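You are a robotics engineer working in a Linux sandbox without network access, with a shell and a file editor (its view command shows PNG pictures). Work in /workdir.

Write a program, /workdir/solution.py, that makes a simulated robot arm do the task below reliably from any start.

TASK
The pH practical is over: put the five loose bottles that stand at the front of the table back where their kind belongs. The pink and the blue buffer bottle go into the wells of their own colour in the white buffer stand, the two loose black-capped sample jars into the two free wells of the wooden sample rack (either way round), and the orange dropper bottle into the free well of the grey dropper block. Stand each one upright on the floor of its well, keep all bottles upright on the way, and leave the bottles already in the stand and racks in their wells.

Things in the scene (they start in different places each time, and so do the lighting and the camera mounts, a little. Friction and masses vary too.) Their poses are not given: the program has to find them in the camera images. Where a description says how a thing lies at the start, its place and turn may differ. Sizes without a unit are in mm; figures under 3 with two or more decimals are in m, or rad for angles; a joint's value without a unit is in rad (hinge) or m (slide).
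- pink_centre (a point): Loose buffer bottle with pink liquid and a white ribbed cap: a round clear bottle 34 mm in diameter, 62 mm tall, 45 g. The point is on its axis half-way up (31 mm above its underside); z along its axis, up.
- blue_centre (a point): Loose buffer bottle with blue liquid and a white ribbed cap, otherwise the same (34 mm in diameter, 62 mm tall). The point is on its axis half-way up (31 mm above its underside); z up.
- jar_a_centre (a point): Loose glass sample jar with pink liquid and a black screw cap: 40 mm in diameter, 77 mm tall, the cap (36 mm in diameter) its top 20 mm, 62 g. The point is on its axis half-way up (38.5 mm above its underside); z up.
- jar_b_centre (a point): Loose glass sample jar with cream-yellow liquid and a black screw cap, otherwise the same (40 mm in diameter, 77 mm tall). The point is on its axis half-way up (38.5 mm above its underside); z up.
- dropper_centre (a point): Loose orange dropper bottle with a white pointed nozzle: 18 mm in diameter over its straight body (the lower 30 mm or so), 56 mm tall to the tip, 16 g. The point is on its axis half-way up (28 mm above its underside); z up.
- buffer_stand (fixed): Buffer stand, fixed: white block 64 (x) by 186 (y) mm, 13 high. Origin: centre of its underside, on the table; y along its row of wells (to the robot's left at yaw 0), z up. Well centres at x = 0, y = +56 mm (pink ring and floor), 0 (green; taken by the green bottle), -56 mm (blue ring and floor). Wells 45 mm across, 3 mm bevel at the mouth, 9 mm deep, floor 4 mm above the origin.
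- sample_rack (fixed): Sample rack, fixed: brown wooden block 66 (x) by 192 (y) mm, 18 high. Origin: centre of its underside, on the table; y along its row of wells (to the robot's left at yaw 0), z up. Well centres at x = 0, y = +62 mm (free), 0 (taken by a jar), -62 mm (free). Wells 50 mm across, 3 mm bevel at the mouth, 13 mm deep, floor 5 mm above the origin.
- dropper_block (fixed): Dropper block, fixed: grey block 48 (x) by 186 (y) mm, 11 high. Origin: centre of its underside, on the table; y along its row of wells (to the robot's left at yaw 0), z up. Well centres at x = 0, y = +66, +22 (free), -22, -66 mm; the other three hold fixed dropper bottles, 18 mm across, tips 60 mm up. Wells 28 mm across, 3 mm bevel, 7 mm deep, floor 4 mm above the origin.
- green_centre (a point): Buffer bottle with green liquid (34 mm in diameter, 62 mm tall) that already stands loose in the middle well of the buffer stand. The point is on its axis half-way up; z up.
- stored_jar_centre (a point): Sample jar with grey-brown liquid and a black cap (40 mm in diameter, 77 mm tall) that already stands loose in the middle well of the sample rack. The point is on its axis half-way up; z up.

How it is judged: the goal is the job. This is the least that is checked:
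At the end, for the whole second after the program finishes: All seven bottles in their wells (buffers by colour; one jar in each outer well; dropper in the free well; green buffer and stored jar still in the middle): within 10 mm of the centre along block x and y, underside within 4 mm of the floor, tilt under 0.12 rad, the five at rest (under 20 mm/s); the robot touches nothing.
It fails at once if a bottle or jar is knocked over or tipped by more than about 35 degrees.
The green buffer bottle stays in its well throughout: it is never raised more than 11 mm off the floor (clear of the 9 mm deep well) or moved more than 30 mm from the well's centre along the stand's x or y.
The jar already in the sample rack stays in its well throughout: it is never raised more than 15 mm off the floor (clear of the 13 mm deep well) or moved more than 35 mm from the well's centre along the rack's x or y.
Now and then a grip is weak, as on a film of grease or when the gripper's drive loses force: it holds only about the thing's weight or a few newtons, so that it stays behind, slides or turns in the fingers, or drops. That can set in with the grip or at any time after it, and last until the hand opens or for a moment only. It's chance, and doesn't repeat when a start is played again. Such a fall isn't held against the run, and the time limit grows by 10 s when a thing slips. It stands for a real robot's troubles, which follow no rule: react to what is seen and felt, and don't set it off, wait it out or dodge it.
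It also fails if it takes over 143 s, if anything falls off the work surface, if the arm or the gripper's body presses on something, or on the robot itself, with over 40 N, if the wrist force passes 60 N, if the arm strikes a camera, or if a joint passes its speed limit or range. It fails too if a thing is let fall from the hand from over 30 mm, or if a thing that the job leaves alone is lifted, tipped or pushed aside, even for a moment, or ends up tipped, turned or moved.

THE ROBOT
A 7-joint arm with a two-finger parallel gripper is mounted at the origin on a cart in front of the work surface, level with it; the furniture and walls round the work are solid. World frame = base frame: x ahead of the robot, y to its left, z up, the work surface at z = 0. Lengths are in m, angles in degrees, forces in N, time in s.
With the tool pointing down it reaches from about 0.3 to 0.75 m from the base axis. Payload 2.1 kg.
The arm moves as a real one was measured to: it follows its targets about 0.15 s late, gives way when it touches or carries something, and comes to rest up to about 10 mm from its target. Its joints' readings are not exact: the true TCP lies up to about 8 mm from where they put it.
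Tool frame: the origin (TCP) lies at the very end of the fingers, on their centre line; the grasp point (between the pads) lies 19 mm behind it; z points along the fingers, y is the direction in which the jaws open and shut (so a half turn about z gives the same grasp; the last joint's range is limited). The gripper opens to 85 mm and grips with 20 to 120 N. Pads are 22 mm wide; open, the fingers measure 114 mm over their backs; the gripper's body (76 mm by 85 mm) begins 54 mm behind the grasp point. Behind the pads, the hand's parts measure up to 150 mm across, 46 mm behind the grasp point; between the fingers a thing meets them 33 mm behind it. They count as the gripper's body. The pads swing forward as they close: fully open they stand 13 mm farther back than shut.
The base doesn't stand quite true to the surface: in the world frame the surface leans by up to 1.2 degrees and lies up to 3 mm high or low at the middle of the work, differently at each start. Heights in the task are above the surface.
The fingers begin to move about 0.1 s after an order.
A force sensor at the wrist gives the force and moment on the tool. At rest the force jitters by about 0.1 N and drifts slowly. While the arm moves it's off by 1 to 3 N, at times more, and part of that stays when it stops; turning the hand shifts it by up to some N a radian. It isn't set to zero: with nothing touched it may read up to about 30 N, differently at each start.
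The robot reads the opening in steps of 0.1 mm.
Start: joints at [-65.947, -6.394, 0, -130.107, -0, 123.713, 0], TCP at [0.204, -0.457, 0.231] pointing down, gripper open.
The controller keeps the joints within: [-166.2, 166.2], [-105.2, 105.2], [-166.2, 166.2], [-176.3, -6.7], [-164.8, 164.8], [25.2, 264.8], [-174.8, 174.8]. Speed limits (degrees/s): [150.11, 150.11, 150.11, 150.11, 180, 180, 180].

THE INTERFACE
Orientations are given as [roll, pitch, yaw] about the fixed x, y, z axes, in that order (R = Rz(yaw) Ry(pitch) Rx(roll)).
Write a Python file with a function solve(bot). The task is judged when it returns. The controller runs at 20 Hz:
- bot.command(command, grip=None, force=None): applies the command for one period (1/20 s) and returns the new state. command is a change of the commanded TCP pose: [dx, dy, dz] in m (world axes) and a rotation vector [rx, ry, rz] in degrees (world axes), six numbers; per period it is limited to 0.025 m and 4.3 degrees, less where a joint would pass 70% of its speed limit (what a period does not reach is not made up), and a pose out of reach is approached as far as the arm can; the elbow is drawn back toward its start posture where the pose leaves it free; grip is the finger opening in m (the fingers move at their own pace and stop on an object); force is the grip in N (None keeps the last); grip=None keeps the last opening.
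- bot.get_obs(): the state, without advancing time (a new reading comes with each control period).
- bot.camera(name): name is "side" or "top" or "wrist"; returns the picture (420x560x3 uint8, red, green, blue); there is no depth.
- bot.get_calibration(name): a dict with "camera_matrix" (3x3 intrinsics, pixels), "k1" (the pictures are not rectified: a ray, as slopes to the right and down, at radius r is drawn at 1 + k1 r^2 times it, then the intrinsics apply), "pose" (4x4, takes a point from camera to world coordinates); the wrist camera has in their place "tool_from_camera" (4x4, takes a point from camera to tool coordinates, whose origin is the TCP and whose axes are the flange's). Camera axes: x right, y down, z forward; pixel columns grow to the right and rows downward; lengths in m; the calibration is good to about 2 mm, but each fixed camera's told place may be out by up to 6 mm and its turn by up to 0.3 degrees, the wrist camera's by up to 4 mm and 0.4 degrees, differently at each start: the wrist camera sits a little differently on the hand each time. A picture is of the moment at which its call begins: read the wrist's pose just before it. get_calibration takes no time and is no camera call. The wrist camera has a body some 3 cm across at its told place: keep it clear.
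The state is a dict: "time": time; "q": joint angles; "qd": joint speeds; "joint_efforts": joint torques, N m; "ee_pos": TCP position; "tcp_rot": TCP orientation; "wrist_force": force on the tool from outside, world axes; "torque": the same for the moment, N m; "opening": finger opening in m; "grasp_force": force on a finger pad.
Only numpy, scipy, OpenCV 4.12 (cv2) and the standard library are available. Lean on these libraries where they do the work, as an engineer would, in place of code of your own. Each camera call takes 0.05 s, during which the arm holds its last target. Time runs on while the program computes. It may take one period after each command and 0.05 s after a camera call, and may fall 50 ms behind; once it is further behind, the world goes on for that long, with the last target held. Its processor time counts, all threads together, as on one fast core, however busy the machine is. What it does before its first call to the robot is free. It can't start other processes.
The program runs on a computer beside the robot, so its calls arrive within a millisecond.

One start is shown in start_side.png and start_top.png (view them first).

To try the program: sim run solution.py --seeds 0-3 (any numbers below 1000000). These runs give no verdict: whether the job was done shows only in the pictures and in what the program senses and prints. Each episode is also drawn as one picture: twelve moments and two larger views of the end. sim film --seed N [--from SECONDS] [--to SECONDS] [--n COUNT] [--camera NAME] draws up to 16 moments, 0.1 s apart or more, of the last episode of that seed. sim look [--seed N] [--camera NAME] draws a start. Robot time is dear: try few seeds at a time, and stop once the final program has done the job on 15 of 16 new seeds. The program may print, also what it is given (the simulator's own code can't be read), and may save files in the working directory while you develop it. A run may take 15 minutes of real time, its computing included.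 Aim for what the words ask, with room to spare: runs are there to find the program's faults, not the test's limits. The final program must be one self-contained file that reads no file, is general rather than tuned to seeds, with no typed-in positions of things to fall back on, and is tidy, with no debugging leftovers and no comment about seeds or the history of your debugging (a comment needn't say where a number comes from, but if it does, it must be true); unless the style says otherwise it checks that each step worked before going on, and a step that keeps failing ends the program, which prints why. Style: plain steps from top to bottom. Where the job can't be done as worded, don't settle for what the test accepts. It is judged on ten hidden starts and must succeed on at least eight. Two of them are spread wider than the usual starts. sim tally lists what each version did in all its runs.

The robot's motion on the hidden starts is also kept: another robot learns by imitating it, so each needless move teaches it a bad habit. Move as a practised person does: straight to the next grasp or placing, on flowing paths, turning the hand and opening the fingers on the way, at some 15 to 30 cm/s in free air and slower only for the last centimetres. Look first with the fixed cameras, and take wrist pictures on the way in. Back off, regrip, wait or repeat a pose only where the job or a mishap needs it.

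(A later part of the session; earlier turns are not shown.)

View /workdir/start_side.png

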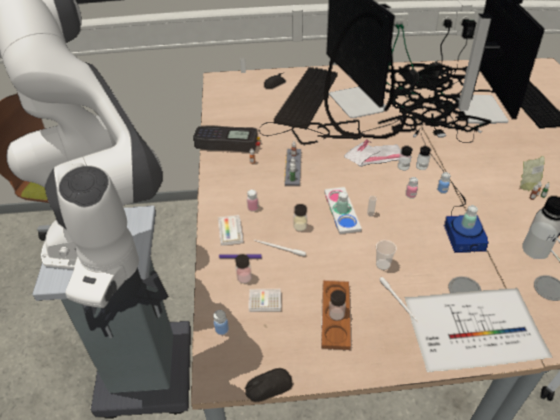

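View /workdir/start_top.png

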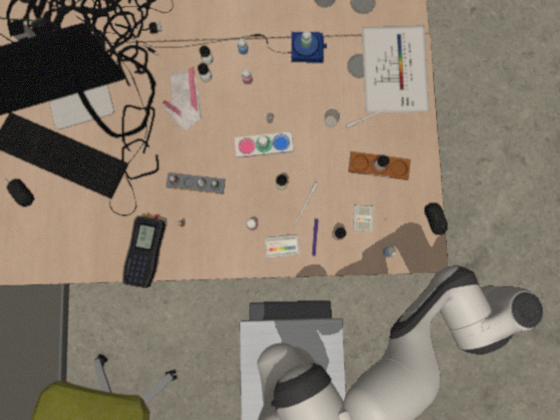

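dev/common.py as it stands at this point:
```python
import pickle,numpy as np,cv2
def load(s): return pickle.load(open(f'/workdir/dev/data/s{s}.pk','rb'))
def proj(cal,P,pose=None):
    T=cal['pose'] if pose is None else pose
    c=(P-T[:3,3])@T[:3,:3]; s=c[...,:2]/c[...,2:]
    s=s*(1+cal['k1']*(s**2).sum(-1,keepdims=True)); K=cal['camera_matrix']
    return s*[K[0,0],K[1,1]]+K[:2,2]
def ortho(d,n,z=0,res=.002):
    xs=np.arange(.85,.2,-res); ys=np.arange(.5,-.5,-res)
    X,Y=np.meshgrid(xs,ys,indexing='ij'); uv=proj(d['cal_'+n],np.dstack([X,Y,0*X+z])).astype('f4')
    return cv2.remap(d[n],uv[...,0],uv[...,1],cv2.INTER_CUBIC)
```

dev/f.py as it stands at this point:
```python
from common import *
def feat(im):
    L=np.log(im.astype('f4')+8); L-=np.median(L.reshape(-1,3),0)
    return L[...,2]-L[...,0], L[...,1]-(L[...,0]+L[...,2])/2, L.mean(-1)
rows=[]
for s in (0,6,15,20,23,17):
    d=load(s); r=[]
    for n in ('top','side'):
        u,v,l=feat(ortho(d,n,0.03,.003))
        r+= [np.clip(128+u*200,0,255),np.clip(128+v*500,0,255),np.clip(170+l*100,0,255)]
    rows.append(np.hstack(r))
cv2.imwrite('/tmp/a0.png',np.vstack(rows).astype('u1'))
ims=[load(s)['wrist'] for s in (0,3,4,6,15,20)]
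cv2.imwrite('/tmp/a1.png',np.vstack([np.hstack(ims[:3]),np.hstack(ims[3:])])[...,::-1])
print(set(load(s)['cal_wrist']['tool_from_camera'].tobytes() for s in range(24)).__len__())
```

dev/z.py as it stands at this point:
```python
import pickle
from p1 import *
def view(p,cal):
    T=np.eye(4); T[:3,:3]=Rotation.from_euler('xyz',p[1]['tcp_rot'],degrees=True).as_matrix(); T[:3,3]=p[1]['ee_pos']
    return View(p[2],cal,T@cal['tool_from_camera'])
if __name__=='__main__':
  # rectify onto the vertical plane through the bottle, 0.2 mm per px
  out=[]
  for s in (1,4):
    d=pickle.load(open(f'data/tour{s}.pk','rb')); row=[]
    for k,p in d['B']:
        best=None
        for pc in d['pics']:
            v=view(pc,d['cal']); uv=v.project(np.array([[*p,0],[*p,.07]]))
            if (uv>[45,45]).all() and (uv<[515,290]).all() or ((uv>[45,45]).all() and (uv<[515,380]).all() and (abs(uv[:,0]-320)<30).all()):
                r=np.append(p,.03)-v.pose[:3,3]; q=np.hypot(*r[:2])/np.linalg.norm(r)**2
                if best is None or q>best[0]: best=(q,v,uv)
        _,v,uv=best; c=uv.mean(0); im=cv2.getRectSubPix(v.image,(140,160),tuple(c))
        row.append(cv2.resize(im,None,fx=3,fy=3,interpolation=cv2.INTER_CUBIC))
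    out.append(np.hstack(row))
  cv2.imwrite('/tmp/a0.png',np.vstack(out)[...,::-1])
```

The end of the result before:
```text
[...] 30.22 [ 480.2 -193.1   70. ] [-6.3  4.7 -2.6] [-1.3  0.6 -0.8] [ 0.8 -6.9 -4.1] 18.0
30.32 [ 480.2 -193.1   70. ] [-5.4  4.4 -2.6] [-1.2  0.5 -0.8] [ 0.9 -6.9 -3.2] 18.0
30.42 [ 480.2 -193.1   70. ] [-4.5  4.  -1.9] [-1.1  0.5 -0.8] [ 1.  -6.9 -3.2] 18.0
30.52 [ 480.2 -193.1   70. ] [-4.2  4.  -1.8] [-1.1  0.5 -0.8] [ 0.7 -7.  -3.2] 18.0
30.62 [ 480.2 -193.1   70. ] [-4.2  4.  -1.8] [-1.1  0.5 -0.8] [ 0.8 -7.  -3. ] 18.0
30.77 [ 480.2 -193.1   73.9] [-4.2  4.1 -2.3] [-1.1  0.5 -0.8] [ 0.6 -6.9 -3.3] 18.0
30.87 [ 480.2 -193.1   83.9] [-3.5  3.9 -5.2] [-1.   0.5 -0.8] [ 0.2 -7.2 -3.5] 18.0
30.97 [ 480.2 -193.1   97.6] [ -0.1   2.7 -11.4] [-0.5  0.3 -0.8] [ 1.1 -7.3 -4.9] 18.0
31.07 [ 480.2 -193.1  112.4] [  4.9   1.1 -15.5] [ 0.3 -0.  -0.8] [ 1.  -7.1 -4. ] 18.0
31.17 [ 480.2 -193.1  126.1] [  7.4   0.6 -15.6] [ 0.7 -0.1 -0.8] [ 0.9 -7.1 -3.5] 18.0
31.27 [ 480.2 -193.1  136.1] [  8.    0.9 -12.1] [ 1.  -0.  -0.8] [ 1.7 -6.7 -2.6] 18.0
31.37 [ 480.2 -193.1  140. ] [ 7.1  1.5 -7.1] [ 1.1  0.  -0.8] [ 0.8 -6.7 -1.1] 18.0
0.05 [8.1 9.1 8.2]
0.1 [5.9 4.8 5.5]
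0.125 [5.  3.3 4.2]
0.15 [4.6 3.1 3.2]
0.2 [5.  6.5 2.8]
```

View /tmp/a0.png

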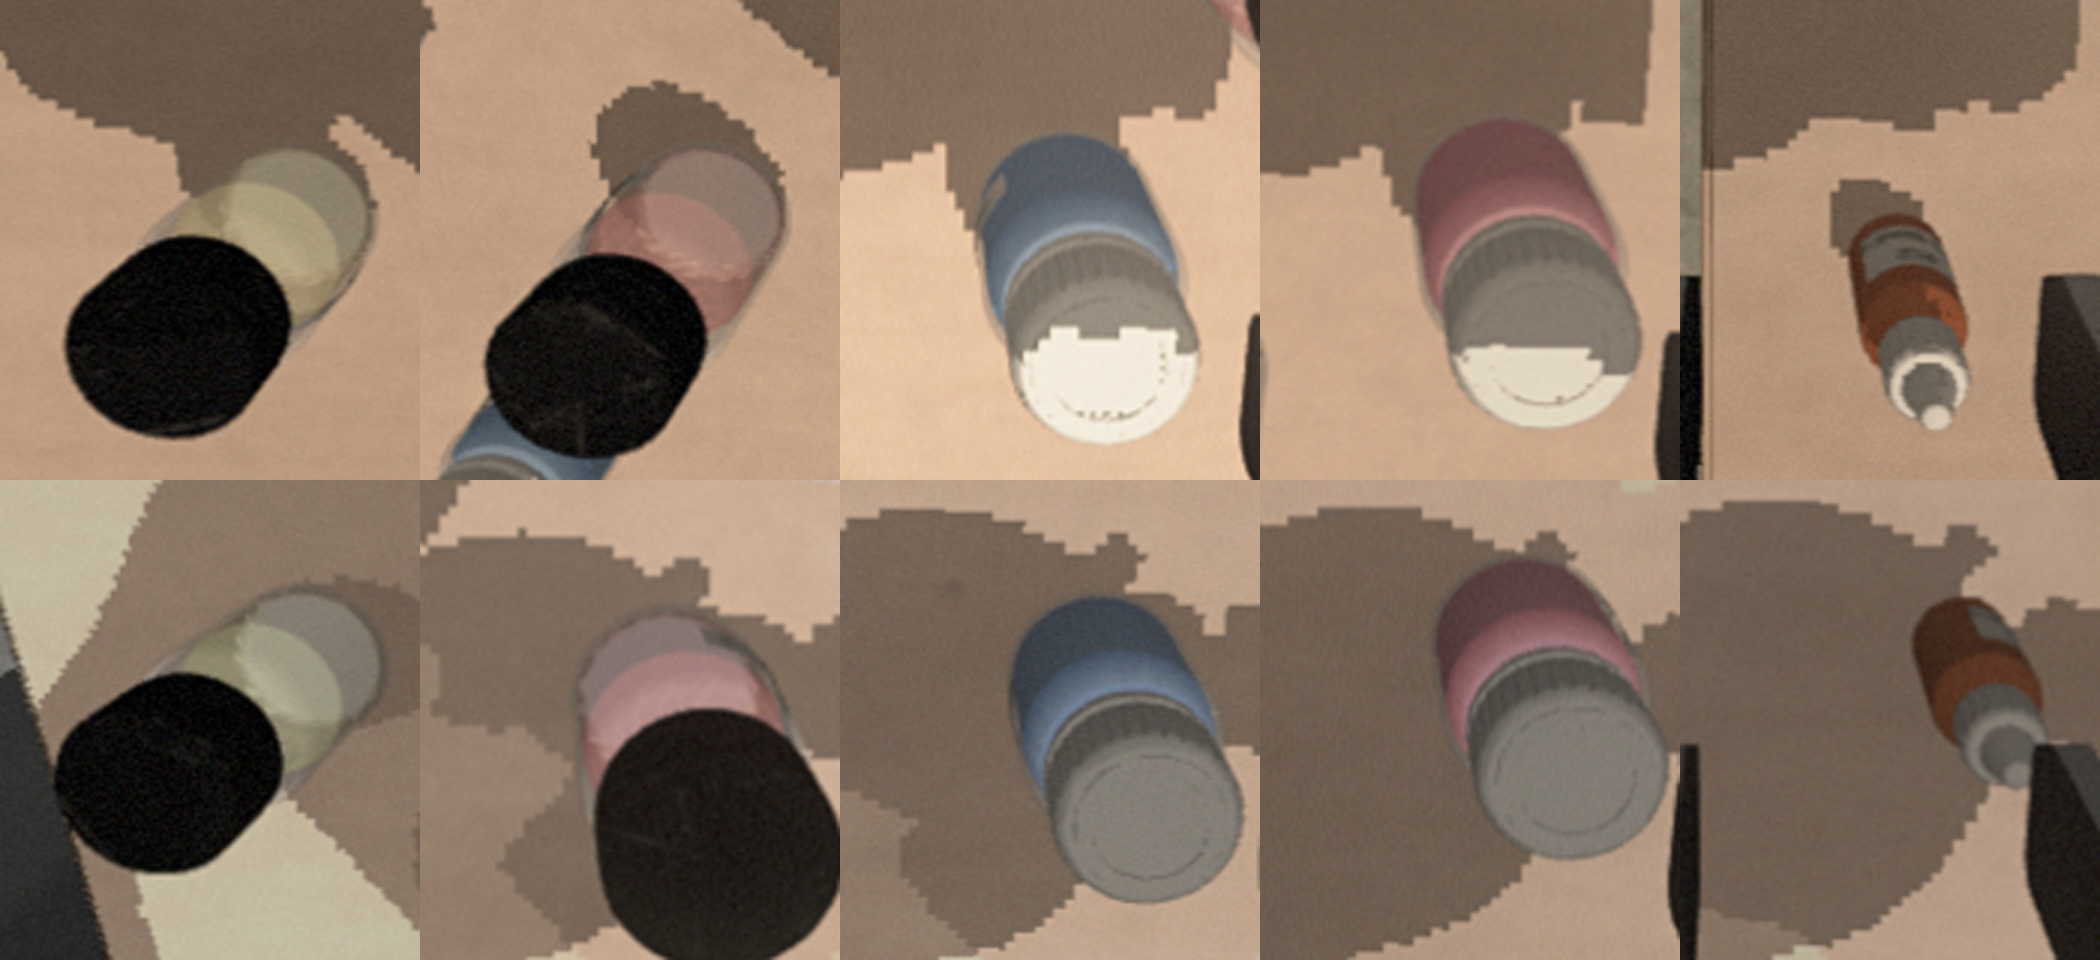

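```bash
cd /workdir/dev; cat > p2.py <<'E'


# ---------------------------------------------------------------- wrist camera

# How a part differs from what lies behind it, as weights on the three tones.
WHITE, BLACK, ORANGE = (1.2, -1.2, 0), (0, 0, -0.4), (-0.7, 0, 0)
BLUE, PINK, GREEN = (0.6, 0, 0), (-0.2, -1.2, 0), (0, 1.2, 0)


def disc(radius, y=0.0):
    angles = np.linspace(0, 2 * np.pi, 36, endpoint=False)
    return radius * np.c_[np.cos(angles), np.sin(angles)] + [0, y]


def rectangle(x0, x1, y0, y1):
    return np.array([(x0, y0), (x1, y0), (x1, y1), (x0, y1)])


def silhouette(polygon, bottom, top, eye):
    """Points round an upright prism's outline as seen from above it, anticlockwise."""
    following = np.roll(polygon, -1, 0)
    along, to_eye = following - polygon, eye[:2] - polygon
    level = np.where(along[:, 1] * to_eye[:, 0] > along[:, 0] * to_eye[:, 1], bottom, top)
    corners = np.c_[polygon, level, following, level].reshape(-1, 3)
    corners = np.vstack([corners, corners[0]])
    run = np.r_[0, np.cumsum(np.linalg.norm(np.diff(corners, axis=0), axis=1))]
    stations = np.linspace(0, run[-1], int(np.clip(run[-1] / (2 * MM), 40, 150)), endpoint=False)
    return np.stack([np.interp(stations, run, c) for c in corners.T], -1)


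class Track:
    """A thing's pose and its uncertainty, refined by fitting its outline to wrist pictures.

    The thing is a list of upright prisms (polygon, bottom, top, contrast), lowest first.
    """

    def __init__(self, parts, place, yaw, sigma, tilt_sigma):
        self.parts, self.place, self.axes = parts, np.array(place, float), turn(yaw)
        self.covariance = np.diag(np.r_[sigma, np.radians(tilt_sigma)] ** 2 + 1e-12)
        self.last_eye, self.fits = None, 0

    def pixels(self, view, points, change=np.zeros(6)):
        turned = points @ self.axes.T
        return view.project(turned + np.cross(change[3:], turned) + self.place + change[:3])

    def outline(self, view, hidden):
        """The visible outline: points on the thing, outward normals in the picture, contrasts."""
        eye, hidden, found = (view.pose[:3, 3] - self.place) @ self.axes, hidden.copy(), []
        for polygon, bottom, top, contrast in reversed(self.parts):
            points = silhouette(polygon, bottom, top, eye)
            pixels = np.clip(self.pixels(view, points), -2000, 2000)
            along = np.roll(pixels, -1, 0) - np.roll(pixels, 1, 0)
            normals = along[:, ::-1] * [-1, 1] / (np.linalg.norm(along, axis=1, keepdims=True) + 1e-9)
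            seen = sample(hidden, pixels[None])[0] == 0
            if contrast is not None:
                found.append(np.c_[points, normals, np.tile(contrast, (len(points), 1))][seen])
            cv2.fillPoly(hidden, [pixels.astype(np.int32)], 255)
        return np.split(np.vstack(found), [3, 5], axis=1)

    def update(self, view, hidden):
        """Take in one picture; return the share of the outline found in it."""
        eye = view.pose[:3, 3]
        if self.last_eye is not None:   # the arm's own errors change as it moves
            drift = 0.3 * MM + 0.012 * np.linalg.norm(eye - self.last_eye)
            self.covariance[:3, :3] += np.eye(3) * drift ** 2
        self.last_eye = eye
        points, normals, contrast = self.outline(view, hidden)
        if len(points) < 25:
            return 0.0
        picture = tones(cv2.GaussianBlur(view.image, (0, 0), 0.8))

        def edges(pixels, gap):
            step = normals[:, None] * gap
            return ((sample(picture, pixels - step) - sample(picture, pixels + step)) * contrast[:, None]).sum(-1)

        start = self.pixels(view, points)
        motion = np.stack([(self.pixels(view, points, 1e-4 * axis) - start) / 1e-4 for axis in np.eye(6)], -1)
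        scatter = motion.mean(0) @ self.covariance @ motion.mean(0).T + 9 * np.eye(2)
        reach = np.minimum(3 * np.sqrt(scatter.diagonal()), 48).astype(int)
        shifts = np.mgrid[-reach[0]:reach[0] + 1:3, -reach[1]:reach[1] + 1:3].reshape(2, -1).T
        agreement = np.clip(edges(start[:, None] + shifts, 3), -0.1, 0.15).mean(0)
        agreement -= 0.002 * (shifts @ np.linalg.inv(scatter) * shifts).sum(1)
        pixels = start + shifts[agreement.argmax()]

        slopes, prior = np.einsum("ni,nij->nj", normals, motion), np.linalg.inv(self.covariance)
        change, rows = np.zeros(6), np.arange(len(points))
        for window in (6, 3.5, 2):
            steps = np.arange(-window, window + 0.1, 0.25)
            strength = edges(pixels[:, None] + normals[:, None] * steps[:, None], 1)
            peak = strength.argmax(1)
            clear = ramp(strength[rows, peak], 0.03, 0.09) * (peak > 0) * (peak < len(steps) - 1)
            offset = ((pixels - self.pixels(view, points, change)) * normals).sum(1) + steps[peak] + slopes @ change
            miss = steps[peak] / 2
            for _ in range(3):
                weight = clear / (1 + (3 * miss / window) ** 2) / 1.5 ** 2
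                information = prior + slopes.T @ (slopes * weight[:, None])
                change = np.linalg.solve(information, slopes.T @ (weight * offset))
                miss = offset - slopes @ change
            pixels = self.pixels(view, points, change)
        hits = (clear > 0.3) & (np.abs(miss) < 1.2)
        if hits.mean() < 0.45 or hits.sum() < 20:
            return 0.0
        self.place += change[:3]
        self.axes = Rotation.from_rotvec(change[3:]).as_matrix() @ self.axes
        self.covariance = np.linalg.inv(information)
        self.fits += 1
        return hits.mean()
E
cat > t2.py <<'E'
import pickle,time,sys
exec(open('p1.py').read()+open('p2.py').read())
from common import load
np.set_printoptions(precision=1,suppress=True,linewidth=200)
def border():
    h=np.full((420,560),255,np.uint8); h[4:-4,4:-4]=0; return h
F=np.diag([1.,-1,-1,1])
def calib(im,cal):
    v=View(im,cal,F@cal['tool_from_camera'])
    parts=[(rectangle(-.011,.011,a,b),.013,.045,BLACK) for a,b in ((.0427,.0495),(-.0495,-.0427))]
    t=Track(parts,[0,0,0],0,[.003]*3,[0,0,0])
    h=border(); 
    for s in (1,-1):
        cv2.fillPoly(h,[v.project(np.array([[-.016,s*.0485,.015],[-.016,s*.07,.015],[-.016,s*.07,.06],[.016,s*.044,.06],[.016,s*.0427,.042],[-.009,s*.0485,.042]])).astype('i4')],255)
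    q=t.update(v,h); return t,q,v,h
def draw(v,t,h):
    im=cv2.resize(v.image,None,fx=2,fy=2,interpolation=cv2.INTER_CUBIC); p,n,c=t.outline(v,h)
    for u in t.pixels(v,p): cv2.circle(im,tuple((u*2+1).astype(int)),1,(0,255,0),-1)
    return im
if __name__=='__main__':
  A=[];ims=[]
  for s in range(24):
    d=load(s); t,q,v,h=calib(d['wrist'],d['cal_wrist']); print(s,'%.2f'%q,t.place*1e3,np.sqrt(t.covariance.diagonal()[:3])*1e3); A.append(t.place*1e3); ims.append(draw(v,t,h)[540:,200:])
  print(np.mean(A,0),np.std(A,0))
  cv2.imwrite('/tmp/a0.png',np.vstack([np.hstack(ims[i:i+2]) for i in (0,2,4)])[...,::-1])
E
python3 t2.py
```

View /tmp/a0.png

```text
0 0.68 [0.6 0.5 1.6] [0.2 0.1 0.4]
1 0.68 [ 0.1 -3.5  1.1] [0.2 0.1 0.4]
2 0.72 [ 1.6 -0.4  0.8] [0.2 0.1 0.4]
3 0.74 [-1.7 -0.7  2.4] [0.2 0.1 0.4]
4 0.71 [-2.  -0.7 -2.2] [0.2 0.1 0.5]
5 0.74 [-4.1  0.  -0.8] [0.2 0.1 0.4]
6 0.69 [-1.5  0.4  3.5] [0.2 0.1 0.4]
7 0.78 [-1.5 -1.9  2. ] [0.2 0.1 0.4]
8 0.72 [-0.4 -2.3  2.1] [0.2 0.1 0.4]
9 0.69 [-1.3  0.7  1.7] [0.2 0.1 0.4]
10 0.71 [ 0.8 -3.3 -1. ] [0.2 0.1 0.4]
11 0.75 [1.7 0.1 0.1] [0.2 0.1 0.4]
12 0.72 [-2.8 -1.2  3.1] [0.2 0.1 0.4]
13 0.71 [-1.2  1.1  2.5] [0.2 0.1 0.4]
14 0.68 [0.4 0.  1.2] [0.2 0.1 0.4]
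15 0.69 [-1.9 -4.4  2.8] [0.2 0.1 0.4]
16 0.72 [ 0.9 -1.6  2.8] [0.2 0.1 0.4]
17 0.72 [-3.5 -1.6  3.4] [0.2 0.1 0.4]
18 0.74 [ 0.9 -0.4  3.6] [0.2 0.1 0.4]
19 0.72 [-0.  -2.9  0.9] [0.2 0.1 0.4]
20 0.68 [-1.5 -0.6  2.1] [0.2 0.1 0.4]
21 0.75 [-2.8 -0.8  1.9] [0.2 0.1 0.4]
22 0.74 [-0.1 -0.3 -0.3] [0.2 0.1 0.4]
23 0.75 [-0.6 -0.5  4.1] [0.2 0.1 0.4]
[-0.8 -1.   1.6] [1.5 1.4 1.6]
```

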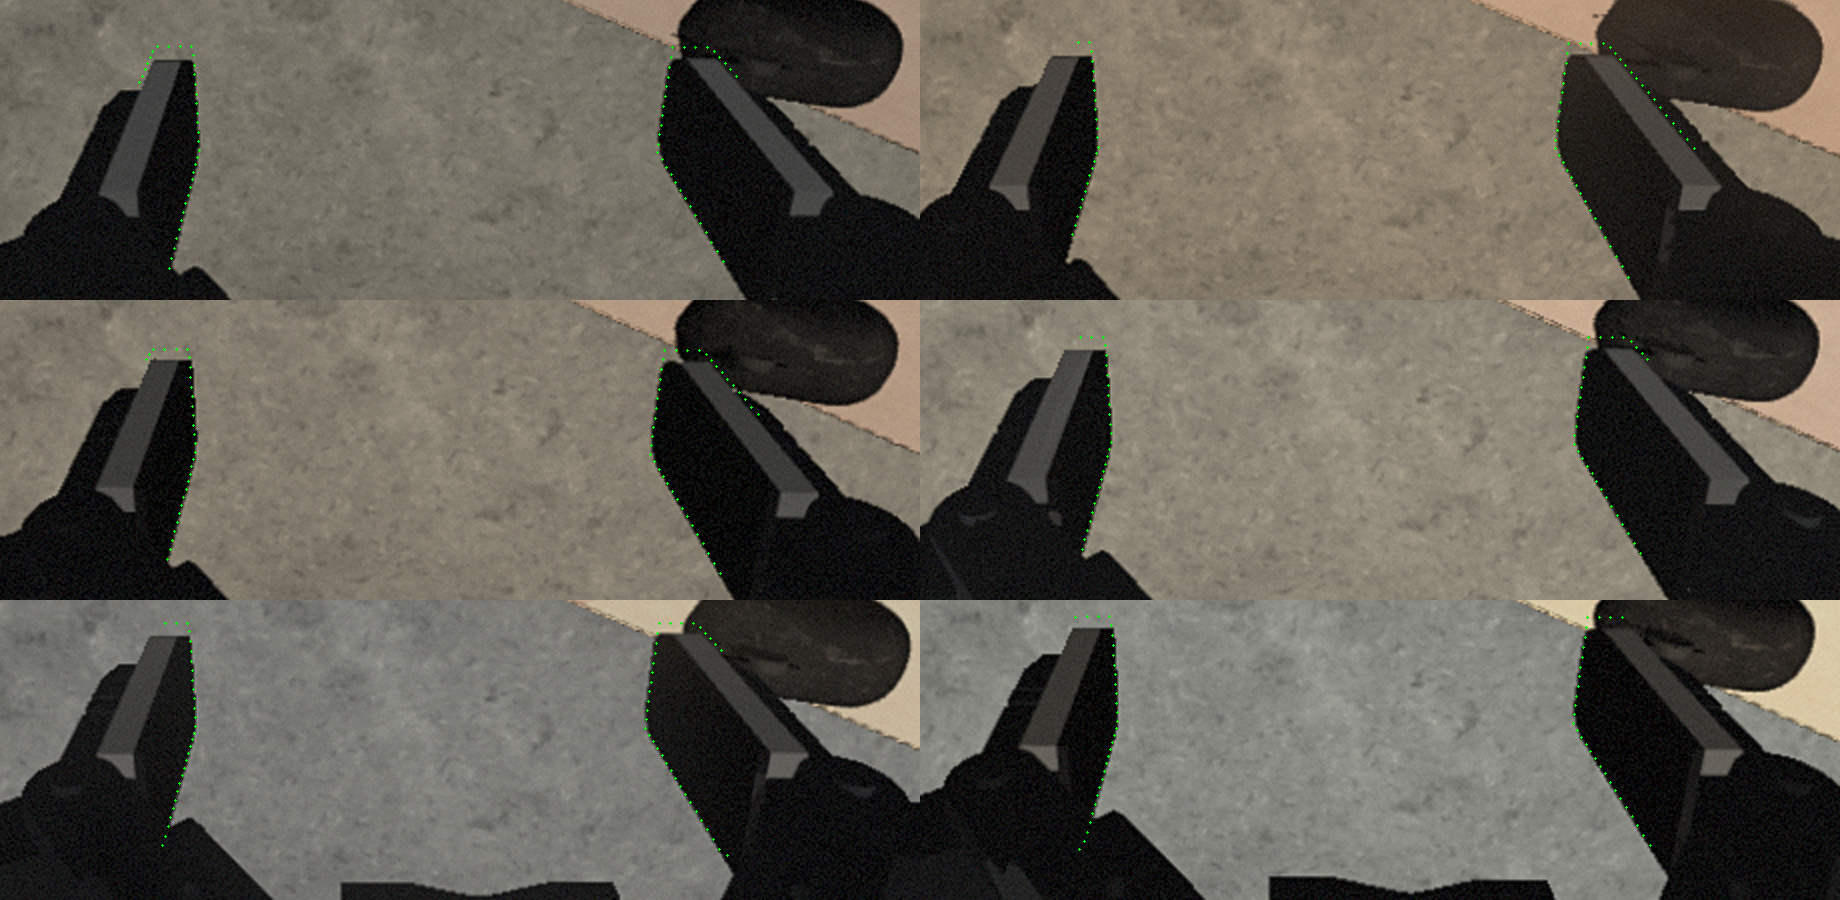

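```bash
cd /workdir/dev; sed -i 's/rectangle(-.011,.011,a,b),.013,.045/rectangle(-.0098,.0098,a,b),.014,.042/' t2.py; python3 t2.py | tail -6
cat > t3.py <<'E'
from t2 import *
def handmask(cal,M,w):
    v=View(None,cal,F@M); h=border()
    for s in (1,-1):
        pts=np.array([[x,s*(w/2+y),z] for x,y,z in [(-.012,-.002,-.002),(.013,-.002,-.002),(-.012,.014,-.002),(.013,-.002,.045),(-.02,.03,.03),(-.02,.08,.06),(.02,-.004,.06)]])
        cv2.fillConvexPoly(h,cv2.convexHull(v.project(pts).astype('i4')),255)
    return h
def views(s):
    d=pickle.load(open(f'data/tour{s}.pk','rb')); cal=d['cal']; t,*_=calib(d['pics'][0][2],cal)
    M=cal['tool_from_camera'].copy(); M[:3,3]-=t.place*[1,-1,-1]; out=[]
    for tag,o,im in d['pics'][1:]:
        T=np.eye(4); T[:3,:3]=Rotation.from_euler('xyz',o['tcp_rot'],degrees=True).as_matrix(); T[:3,3]=o['ee_pos']
        out.append((tag,o,View(im,cal,T@M),handmask(cal,M,o['opening'])))
    return d,out
def model(k,p):
    if k=='jar': return [(disc(p[0]),p[1],p[2],BLACK)]
    if k in('blue','pink'): return [(disc(p[0]),p[1],p[2],BLUE if k=='blue' else PINK),(disc(p[3]),p[4],p[5],WHITE)]
    return [(disc(p[0]),p[1],p[2],ORANGE),(disc(p[3]),p[4],p[5],WHITE),(disc(p[6]),p[5],p[7],WHITE)]
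PR={'jar':[.018,.057,.077],'blue':[.016,.001,.036,.014,.046,.062],'dropper':[.009,0,.03,.006,.036,.044,.002,.056]}; PR['pink']=PR['blue']
if __name__=='__main__':
  ims=[]
  for s in (1,4):
    d,V=views(s); 
    T=[(k,lambda k=k,p=p:Track(model(k,PR[k]),[*p,0],0,[.008,.008,.006],[.7,.7,0])) for k,p in d['B']]
    for h,(pl,yaw) in zip(make_holders(),d['H']):
        x,y,z=h.size; parts=[(rectangle(-x/2,x/2,-y/2,y/2),0,z,ORANGE if h.name[0]=='s' else WHITE)]
        T.append((h.name,lambda parts=parts,pl=pl,yaw=yaw:Track(parts,pl,yaw,[.008,.008,.006],[.7,.7,2])))
    for k,mk in T:
        t=mk(); p0=t.place.copy(); print(s,k); last=None
        for tag,o,v,h in V:
            if tag.startswith(k) and 'up' not in tag and np.linalg.norm(o['ee_pos'][:2]-p0[:2])<.15:
                t1=mk(); t1.update(v,h); c=time.process_time(); q=t.update(v,h); c=time.process_time()-c
                print('  ',(o['ee_pos']-p0)*1e3,'%.2f'%q,(t.place-p0)*1e3,np.sqrt(t.covariance.diagonal()[:3])*1e3,'single',(t1.place-p0)*1e3,np.degrees(Rotation.from_matrix(t.axes).as_rotvec()),'%.0fms'%(c*1e3))
                if last is None or len(k)<8 or o['ee_pos'][2]>.13: last=draw(v,t,h); uv=t.pixels(v,np.array([0,0,.03]))*2
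        ims.append(cv2.resize(last[:,160:1000],(420,420),interpolation=cv2.INTER_AREA) if len(k)>8 else cv2.resize(cv2.getRectSubPix(last,(300,300),tuple(uv)),(420,420)))
  cv2.imwrite('/tmp/a0.png',np.vstack([np.hstack(ims[i:i+4]) for i in (0,4,8,12)])[...,::-1])
E
python3 t3.py
```

View /tmp/a0.png

```text
19 0.75 [ 1.  -2.9 -0.2] [0.2 0.1 0.4]
20 0.78 [-0.3 -0.6  1.3] [0.2 0.1 0.4]
21 0.81 [-1.6 -0.8  1. ] [0.2 0.1 0.4]
22 0.81 [ 1.1 -0.3 -1.1] [0.2 0.1 0.3]
23 0.73 [ 0.5 -0.5  2.9] [0.2 0.1 0.4]
[ 0.3 -1.   0.7] [1.5 1.4 1.5]
1 jar
   [ 62.5 -75.6 134.6] 0.93 [10.5 -7.5 -1.7] [0.8 0.7 1.1] single [10.5 -7.5 -1.7] [-0.2  0.3  0. ] 20ms
   [ 23.5 -31.6 136.2] 0.91 [11.  -8.8 -2. ] [0.7 0.7 0.9] single [11.3 -9.  -2.8] [-0.5  0.2 -0. ] 11ms
   [ -0.5  -4.3 137. ] 0.86 [11.5 -9.7 -1.9] [0.6 0.7 0.8] single [12.  -9.8 -3.2] [-0.6  0.1 -0. ] 10ms
   [-5.3 -3.  94.1] 0.95 [11.7 -9.7 -2.2] [0.6 0.7 0.7] single [11.9 -9.2 -2.5] [-0.6  0.  -0. ] 11ms
1 jar
   [-25.3 -44.5 140.4] 1.00 [ 12.7 -10.3  -3.6] [0.8 0.7 1.2] single [ 12.7 -10.3  -3.6] [-0.1 -0.1  0. ] 18ms
   [-10.2 -14.2 142. ] 0.99 [ 12.2 -11.   -3.6] [0.7 0.8 0.9] single [ 12.1 -11.2  -4.3] [-0.3 -0.2  0. ] 11ms
   [ -0.8  -2.1 139.3] 0.97 [ 11.8 -11.5  -3.9] [0.6 0.7 0.8] single [ 11.8 -11.6  -4.9] [-0.4 -0.2  0. ] 11ms
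   [-5.5 -1.5 93.9] 0.97 [ 11.9 -11.7  -4. ] [0.6 0.7 0.7] single [ 11.8 -11.1  -3.9] [-0.5 -0.2  0. ] 12ms
   [-70.   99.4 134.6] 0.00 [ 11.9 -11.7  -4. ] [1.9 2.  2. ] single [10.8 -8.1  5.8] [-0.5 -0.2  0. ] 1ms
1 blue
   [-60.4 -65.7 142.7] 0.76 [ 10.7 -10.7   0. ] [0.5 0.2 1.7] single [ 10.7 -10.7   0. ] [-0.8 -0.3  0. ] 24ms
   [-24.8 -22.5 142.5] 0.73 [ 10.4 -10.8  -0.3] [0.3 0.4 1.3] single [ 10.  -10.5  -0.2] [-1.  -0.1  0. ] 13ms
   [ -0.8   0.6 139.4] 0.76 [ 10.1 -10.9  -0.6] [0.2 0.4 1.1] single [  9.9 -10.7  -0.5] [-1.1  0.   0. ] 13ms
   [-5.4  1.2 78.1] 0.81 [ 10.3 -10.3  -0.9] [0.2 0.4 0.8] single [ 10.2 -10.   -0.7] [-1.2  0.1  0. ] 12ms
1 pink
   [-47.4 -29.6 143.4] 0.77 [14.9 -7.4 -0.8] [0.4 0.4 1.8] single [14.9 -7.4 -0.8] [-0.5 -0.3  0. ] 22ms
   [-18.5  -9.8 144.3] 0.78 [14.2 -7.5 -0.7] [0.3 0.4 1.4] single [14.  -7.6 -1.2] [-0.7 -0.3  0. ] 12ms
   [ -0.8   1.  138.1] 0.79 [13.7 -7.7 -0.6] [0.2 0.4 1.2] single [13.4 -7.4 -0.1] [-0.9 -0.2  0. ] 10ms
   [-5.8 -1.6 78.2] 0.80 [13.3 -7.2 -0.3] [0.2 0.4 0.8] single [13.  -6.6  0.5] [-1.  -0.2  0. ] 12ms
1 dropper
   [-52.4 -92.  180.7] 0.49 [  6.3 -20.6   7. ] [1.1 0.3 4.1] single [  6.3 -20.6   7. ] [-0.1  0.4 -0. ] 23ms
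   [-26.  -42.7 157.8] 0.47 [  7.1 -20.2   6.5] [0.5 0.6 2.6] single [0. 0. 0.] [-0.1  0.7  0. ] 13ms
   [ -6.   -6.2 139.9] 0.48 [  7.3 -19.8   5.8] [0.3 0.8 2.1] single [  7.5 -19.5   5.6] [-0.1  0.7  0. ] 10ms
   [ -2.3  -0.6 136.8] 0.46 [  7.4 -19.6   5.5] [0.2 0.7 1.9] single [  7.5 -19.2   6. ] [-0.1  0.6 -0. ] 13ms
   [-2.5  4.1 74.2] 0.48 [  8.7 -19.1   4.2] [0.2 0.8 1.5] single [  8.8 -19.    3.8] [-0.2  0.6 -0. ] 11ms
1 buffer stand
   [-94.   60.3 147.6] 0.95 [ 13.5 -10.4   1.5] [0.7 0.4 1.6] single [ 13.5 -10.4   1.5] [0.  0.  4.7] 12ms
   [-34.9  54.9 142.1] 0.93 [12.1 -9.9  3.7] [0.3 0.4 0.8] single [11.7 -9.4  4.8] [-0.3  0.2  4.4] 11ms
   [ -6.7  54.3 139.1] 0.88 [12.  -9.7  4.3] [0.2 0.3 0.7] single [11.8 -9.1  5.6] [-0.2  0.1  4.5] 9ms
   [-11.   52.6  68.1] 0.72 [11.4 -8.8  4.3] [0.2 0.3 0.8] single [10.8 -8.5  5.1] [-0.2  0.1  4.5] 11ms
1 sample rack
   [-35.5 130.1 138.3] 0.99 [ 12.5 -13.4   2.1] [0.3 0.8 1.5] single [ 12.5 -13.4   2.1] [ 0.1  0.  10.1] 16ms
   [-25.3  68.9 142. ] 1.00 [ 12.8 -13.2   2.3] [0.2 0.4 0.8] single [ 12.7 -13.1   2.3] [-0.4  0.  10.2] 13ms
   [-12.9   8.4 141.4] 1.00 [ 13.1 -12.8   1.9] [0.2 0.2 0.6] single [ 13.  -12.8   1.8] [-0.5 -0.1 10.1] 13ms
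   [ -2. -38. 141.] 0.99 [ 13.1 -12.5   1.6] [0.2 0.2 0.5] single [ 13.5 -13.6   0.7] [-0.7  0.1 10.1] 13ms
   [  7.7 -62.2 140.1] 1.00 [ 13.2 -12.9   1.1] [0.2 0.3 0.5] single [ 13.6 -13.8  -0. ] [-0.8  0.3 10.1] 9ms
   [  4.5 -60.5  68.2] 0.92 [ 13.3 -12.1   0.8] [0.2 0.5 0.5] single [ 13.4 -12.4   0.8] [-0.8  0.3 10.1] 12ms
1 dropper block
   [133.   55.5 135.3] 0.94 [  3.8 -14.   -1.9] [0.8 0.3 1.5] single [  3.8 -14.   -1.9] [-0.1 -0.   5.3] 21ms
   [ 68.9  39.8 135.1] 1.00 [  6.3 -14.   -1.4] [0.4 0.3 1.3] single [  6.5 -14.   -1.3] [-0.3 -0.2  5.5] 12ms
   [ 16.7  27.5 135.8] 0.97 [  8.1 -14.    1.2] [0.2 0.3 1. ] single [  8.1 -13.9   1.8] [-0.8 -0.4  5.7] 9ms
   [ -3.2  25.7 137.7] 0.91 [  8.4 -14.1   1.8] [0.2 0.3 0.9] single [  8.2 -14.    3.2] [-0.8 -0.5  5.7] 12ms
   [-6.5 25.9 68.2] 1.00 [  8.8 -12.7   2.9] [0.2 0.2 0.9] single [  8.6 -12.5   3.2] [-0.8 -0.6  5.7] 11ms
4 jar
   [ 67.6 -54.9 135.7] 0.99 [ 7.8 -1.  -1.4] [0.8 0.7 1.2] single [ 7.8 -1.  -1.4] [-0.4  0.1 -0. ] 16ms
   [ 23.2 -20.3 135.8] 0.96 [ 9.1 -2.3 -0.6] [0.7 0.7 1. ] single [ 9.3 -2.  -1.2] [-0.7  0.  -0. ] 8ms
   [  0.8  -5.1 136.9] 0.91 [ 9.7 -2.9 -0.5] [0.7 0.7 0.9] single [10.  -2.7 -1.9] [-0.9 -0.  -0. ] 8ms
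   [-4.2 -5.1 94. ] 0.89 [ 9.6 -2.8 -0.5] [0.6 0.7 0.7] single [ 9.5 -1.7 -0.3] [-0.9 -0.1 -0. ] 8ms
4 jar
   [-75.3 -99.9 178.2] 0.96 [14.  -9.1 -3.3] [1.  0.8 1.6] single [14.  -9.1 -3.3] [-0.2 -0.1 -0. ] 15ms
   [-42.8 -53.6 160.3] 0.96 [ 13.5 -10.3  -2.1] [0.8 0.7 1.2] single [ 12.8 -10.1  -1. ] [-0.3 -0.2 -0. ] 8ms
   [-17.4 -14.6 148.8] 1.00 [ 12.7 -11.6  -1.3] [0.7 0.7 1. ] single [ 12.2 -11.1  -1. ] [-0.5 -0.3  0. ] 8ms
   [ -5.5   0.8 142. ] 0.99 [ 12.3 -12.2  -0.9] [0.7 0.7 0.9] single [ 11.9 -11.5  -0.6] [-0.6 -0.3  0. ] 8ms
   [-3.3  4.  94.7] 0.86 [ 13.  -11.9  -0.2] [0.6 0.7 0.7] single [ 12.5 -10.6   0.6] [-0.7 -0.3  0. ] 8ms
4 blue
   [-91.7 -46.5 143. ] 0.75 [ 15.6 -10.2   0.2] [0.7 0.3 1.7] single [ 15.6 -10.2   0.2] [-1.  -0.3  0. ] 19ms
   [-36.4 -12.6 145.3] 0.77 [ 14.6 -10.4   0.8] [0.4 0.4 1.4] single [ 14.2 -10.1   0.7] [-1.2 -0.3  0. ] 10ms
   [  0.3   1.1 138.4] 0.73 [ 13.6 -10.    1.7] [0.2 0.4 1.2] single [13.  -8.7  3.3] [-1.4 -0.3  0. ] 10ms
   [-4.9  2.9 78.3] 0.76 [13.9 -9.2  2.5] [0.2 0.4 0.9] single [13.4 -7.5  3.7] [-1.5 -0.3  0. ] 10ms
4 pink
   [-73.1 -71.8 146.9] 0.79 [16.5 -2.  -0.5] [0.6 0.2 1.8] single [16.5 -2.  -0.5] [-0.6 -0.6 -0. ] 20ms
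   [-31.4 -26.4 143.6] 0.77 [15.6 -2.3  0.1] [0.4 0.3 1.4] single [14.9 -2.   1. ] [-0.8 -0.7  0. ] 10ms
   [ -1.3   0.9 138.5] 0.73 [14.7 -2.6  0.4] [0.2 0.4 1.2] single [13.9 -1.2  3.1] [-0.9 -0.6  0. ] 11ms
   [-6.3 -0.3 78.1] 0.75 [14.5 -2.   0.9] [0.2 0.4 0.9] single [13.6  0.2  4.1] [-1.  -0.6  0. ] 10ms
4 dropper
   [ 38.5 -97.  131.9] 0.65 [17.8 -3.4 10.2] [0.4 0.3 3.3] single [17.8 -3.4 10.2] [-0.1  0.3 -0. ] 25ms
   [ 15.  -37.6 135.3] 0.58 [17.7 -3.6  8.5] [0.3 0.5 2. ] single [17.7 -3.7  6.2] [-0.2  0.3 -0. ] 12ms
   [ -2.8  -3.7 137.6] 0.48 [17.8 -3.5  7.9] [0.3 0.6 1.8] single [17.6 -3.8  6. ] [-0.3  0.2 -0. ] 11ms
   [-5.7  0.7 73.6] 0.59 [17.7 -2.4  6.5] [0.3 0.7 1.7] single [0. 0. 0.] [-0.3  0.1 -0. ] 10ms
4 buffer stand
   [-35.4 106.9 142.5] 0.71 [13.6 -8.3  6.2] [0.3 0.7 2.1] single [13.6 -8.3  6.2] [ 0.1  0.  -0.8] 13ms
   [-18.3  75.1 141.6] 0.97 [13.  -7.6  9.2] [0.2 0.4 0.8] single [13.1 -7.3  9.9] [-0.6  0.1 -0.7] 9ms
   [ -7.4  56.6 140.6] 0.87 [13.1 -8.1  9.1] [0.2 0.4 0.7] single [13.1 -8.3  9.7] [-0.5  0.1 -0.6] 9ms
   [ -1.6  56.5 139.4] 0.89 [13.1 -8.3  9.1] [0.2 0.3 0.6] single [13.1 -8.4  9.4] [-0.5  0.1 -0.6] 9ms
   [-4.7 59.  67.5] 0.77 [13.1 -8.8  8.9] [0.2 0.3 0.8] single [15.1 -9.1  7.1] [-0.5  0.1 -0.6] 8ms
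4 sample rack
   [  -0.2 -110.7  136.3] 0.96 [13.6 -5.3  3.5] [0.3 0.4 1.2] single [13.6 -5.3  3.5] [-0.2  0.  -0.1] 15ms
   [  0.2 -59.3 136.3] 0.96 [13.5 -5.7  3.6] [0.2 0.5 0.8] single [13.5 -5.7  3.7] [-0.4  0.1 -0. ] 9ms
   [ -5.4 -59.2  68.1] 0.87 [13.4 -4.5  4.1] [0.2 0.6 0.6] single [13.4 -4.3  4.5] [-0.4 -0.   0. ] 9ms
4 dropper block
   [ 42.6 -94.5 136.5] 1.00 [12.3 -2.2  1.9] [0.3 0.5 1.4] single [12.3 -2.2  1.9] [-0.1  0.  -6. ] 16ms
   [ 20.3 -39.5 137.1] 1.00 [12.1 -2.2  2.6] [0.2 0.7 0.9] single [12.4  0.3  2.8] [-0.2  0.  -5.9] 9ms
   [  2.3  -1.3 138.3] 0.94 [12.2 -0.4  3.4] [0.2 0.2 0.9] single [12.2 -0.2  3.2] [-0.4 -0.  -5.9] 9ms
   [ -4.9  16.9 140.8] 0.94 [12.1 -0.6  3.7] [0.2 0.2 0.7] single [11.8 -0.5  4.5] [-0.5  0.  -5.9] 9ms
   [-3.1 18.1 67.8] 0.95 [11.1  0.8  5. ] [0.2 0.2 0.7] single [11.   0.9  6. ] [-0.6  0.1 -5.8] 9ms
```

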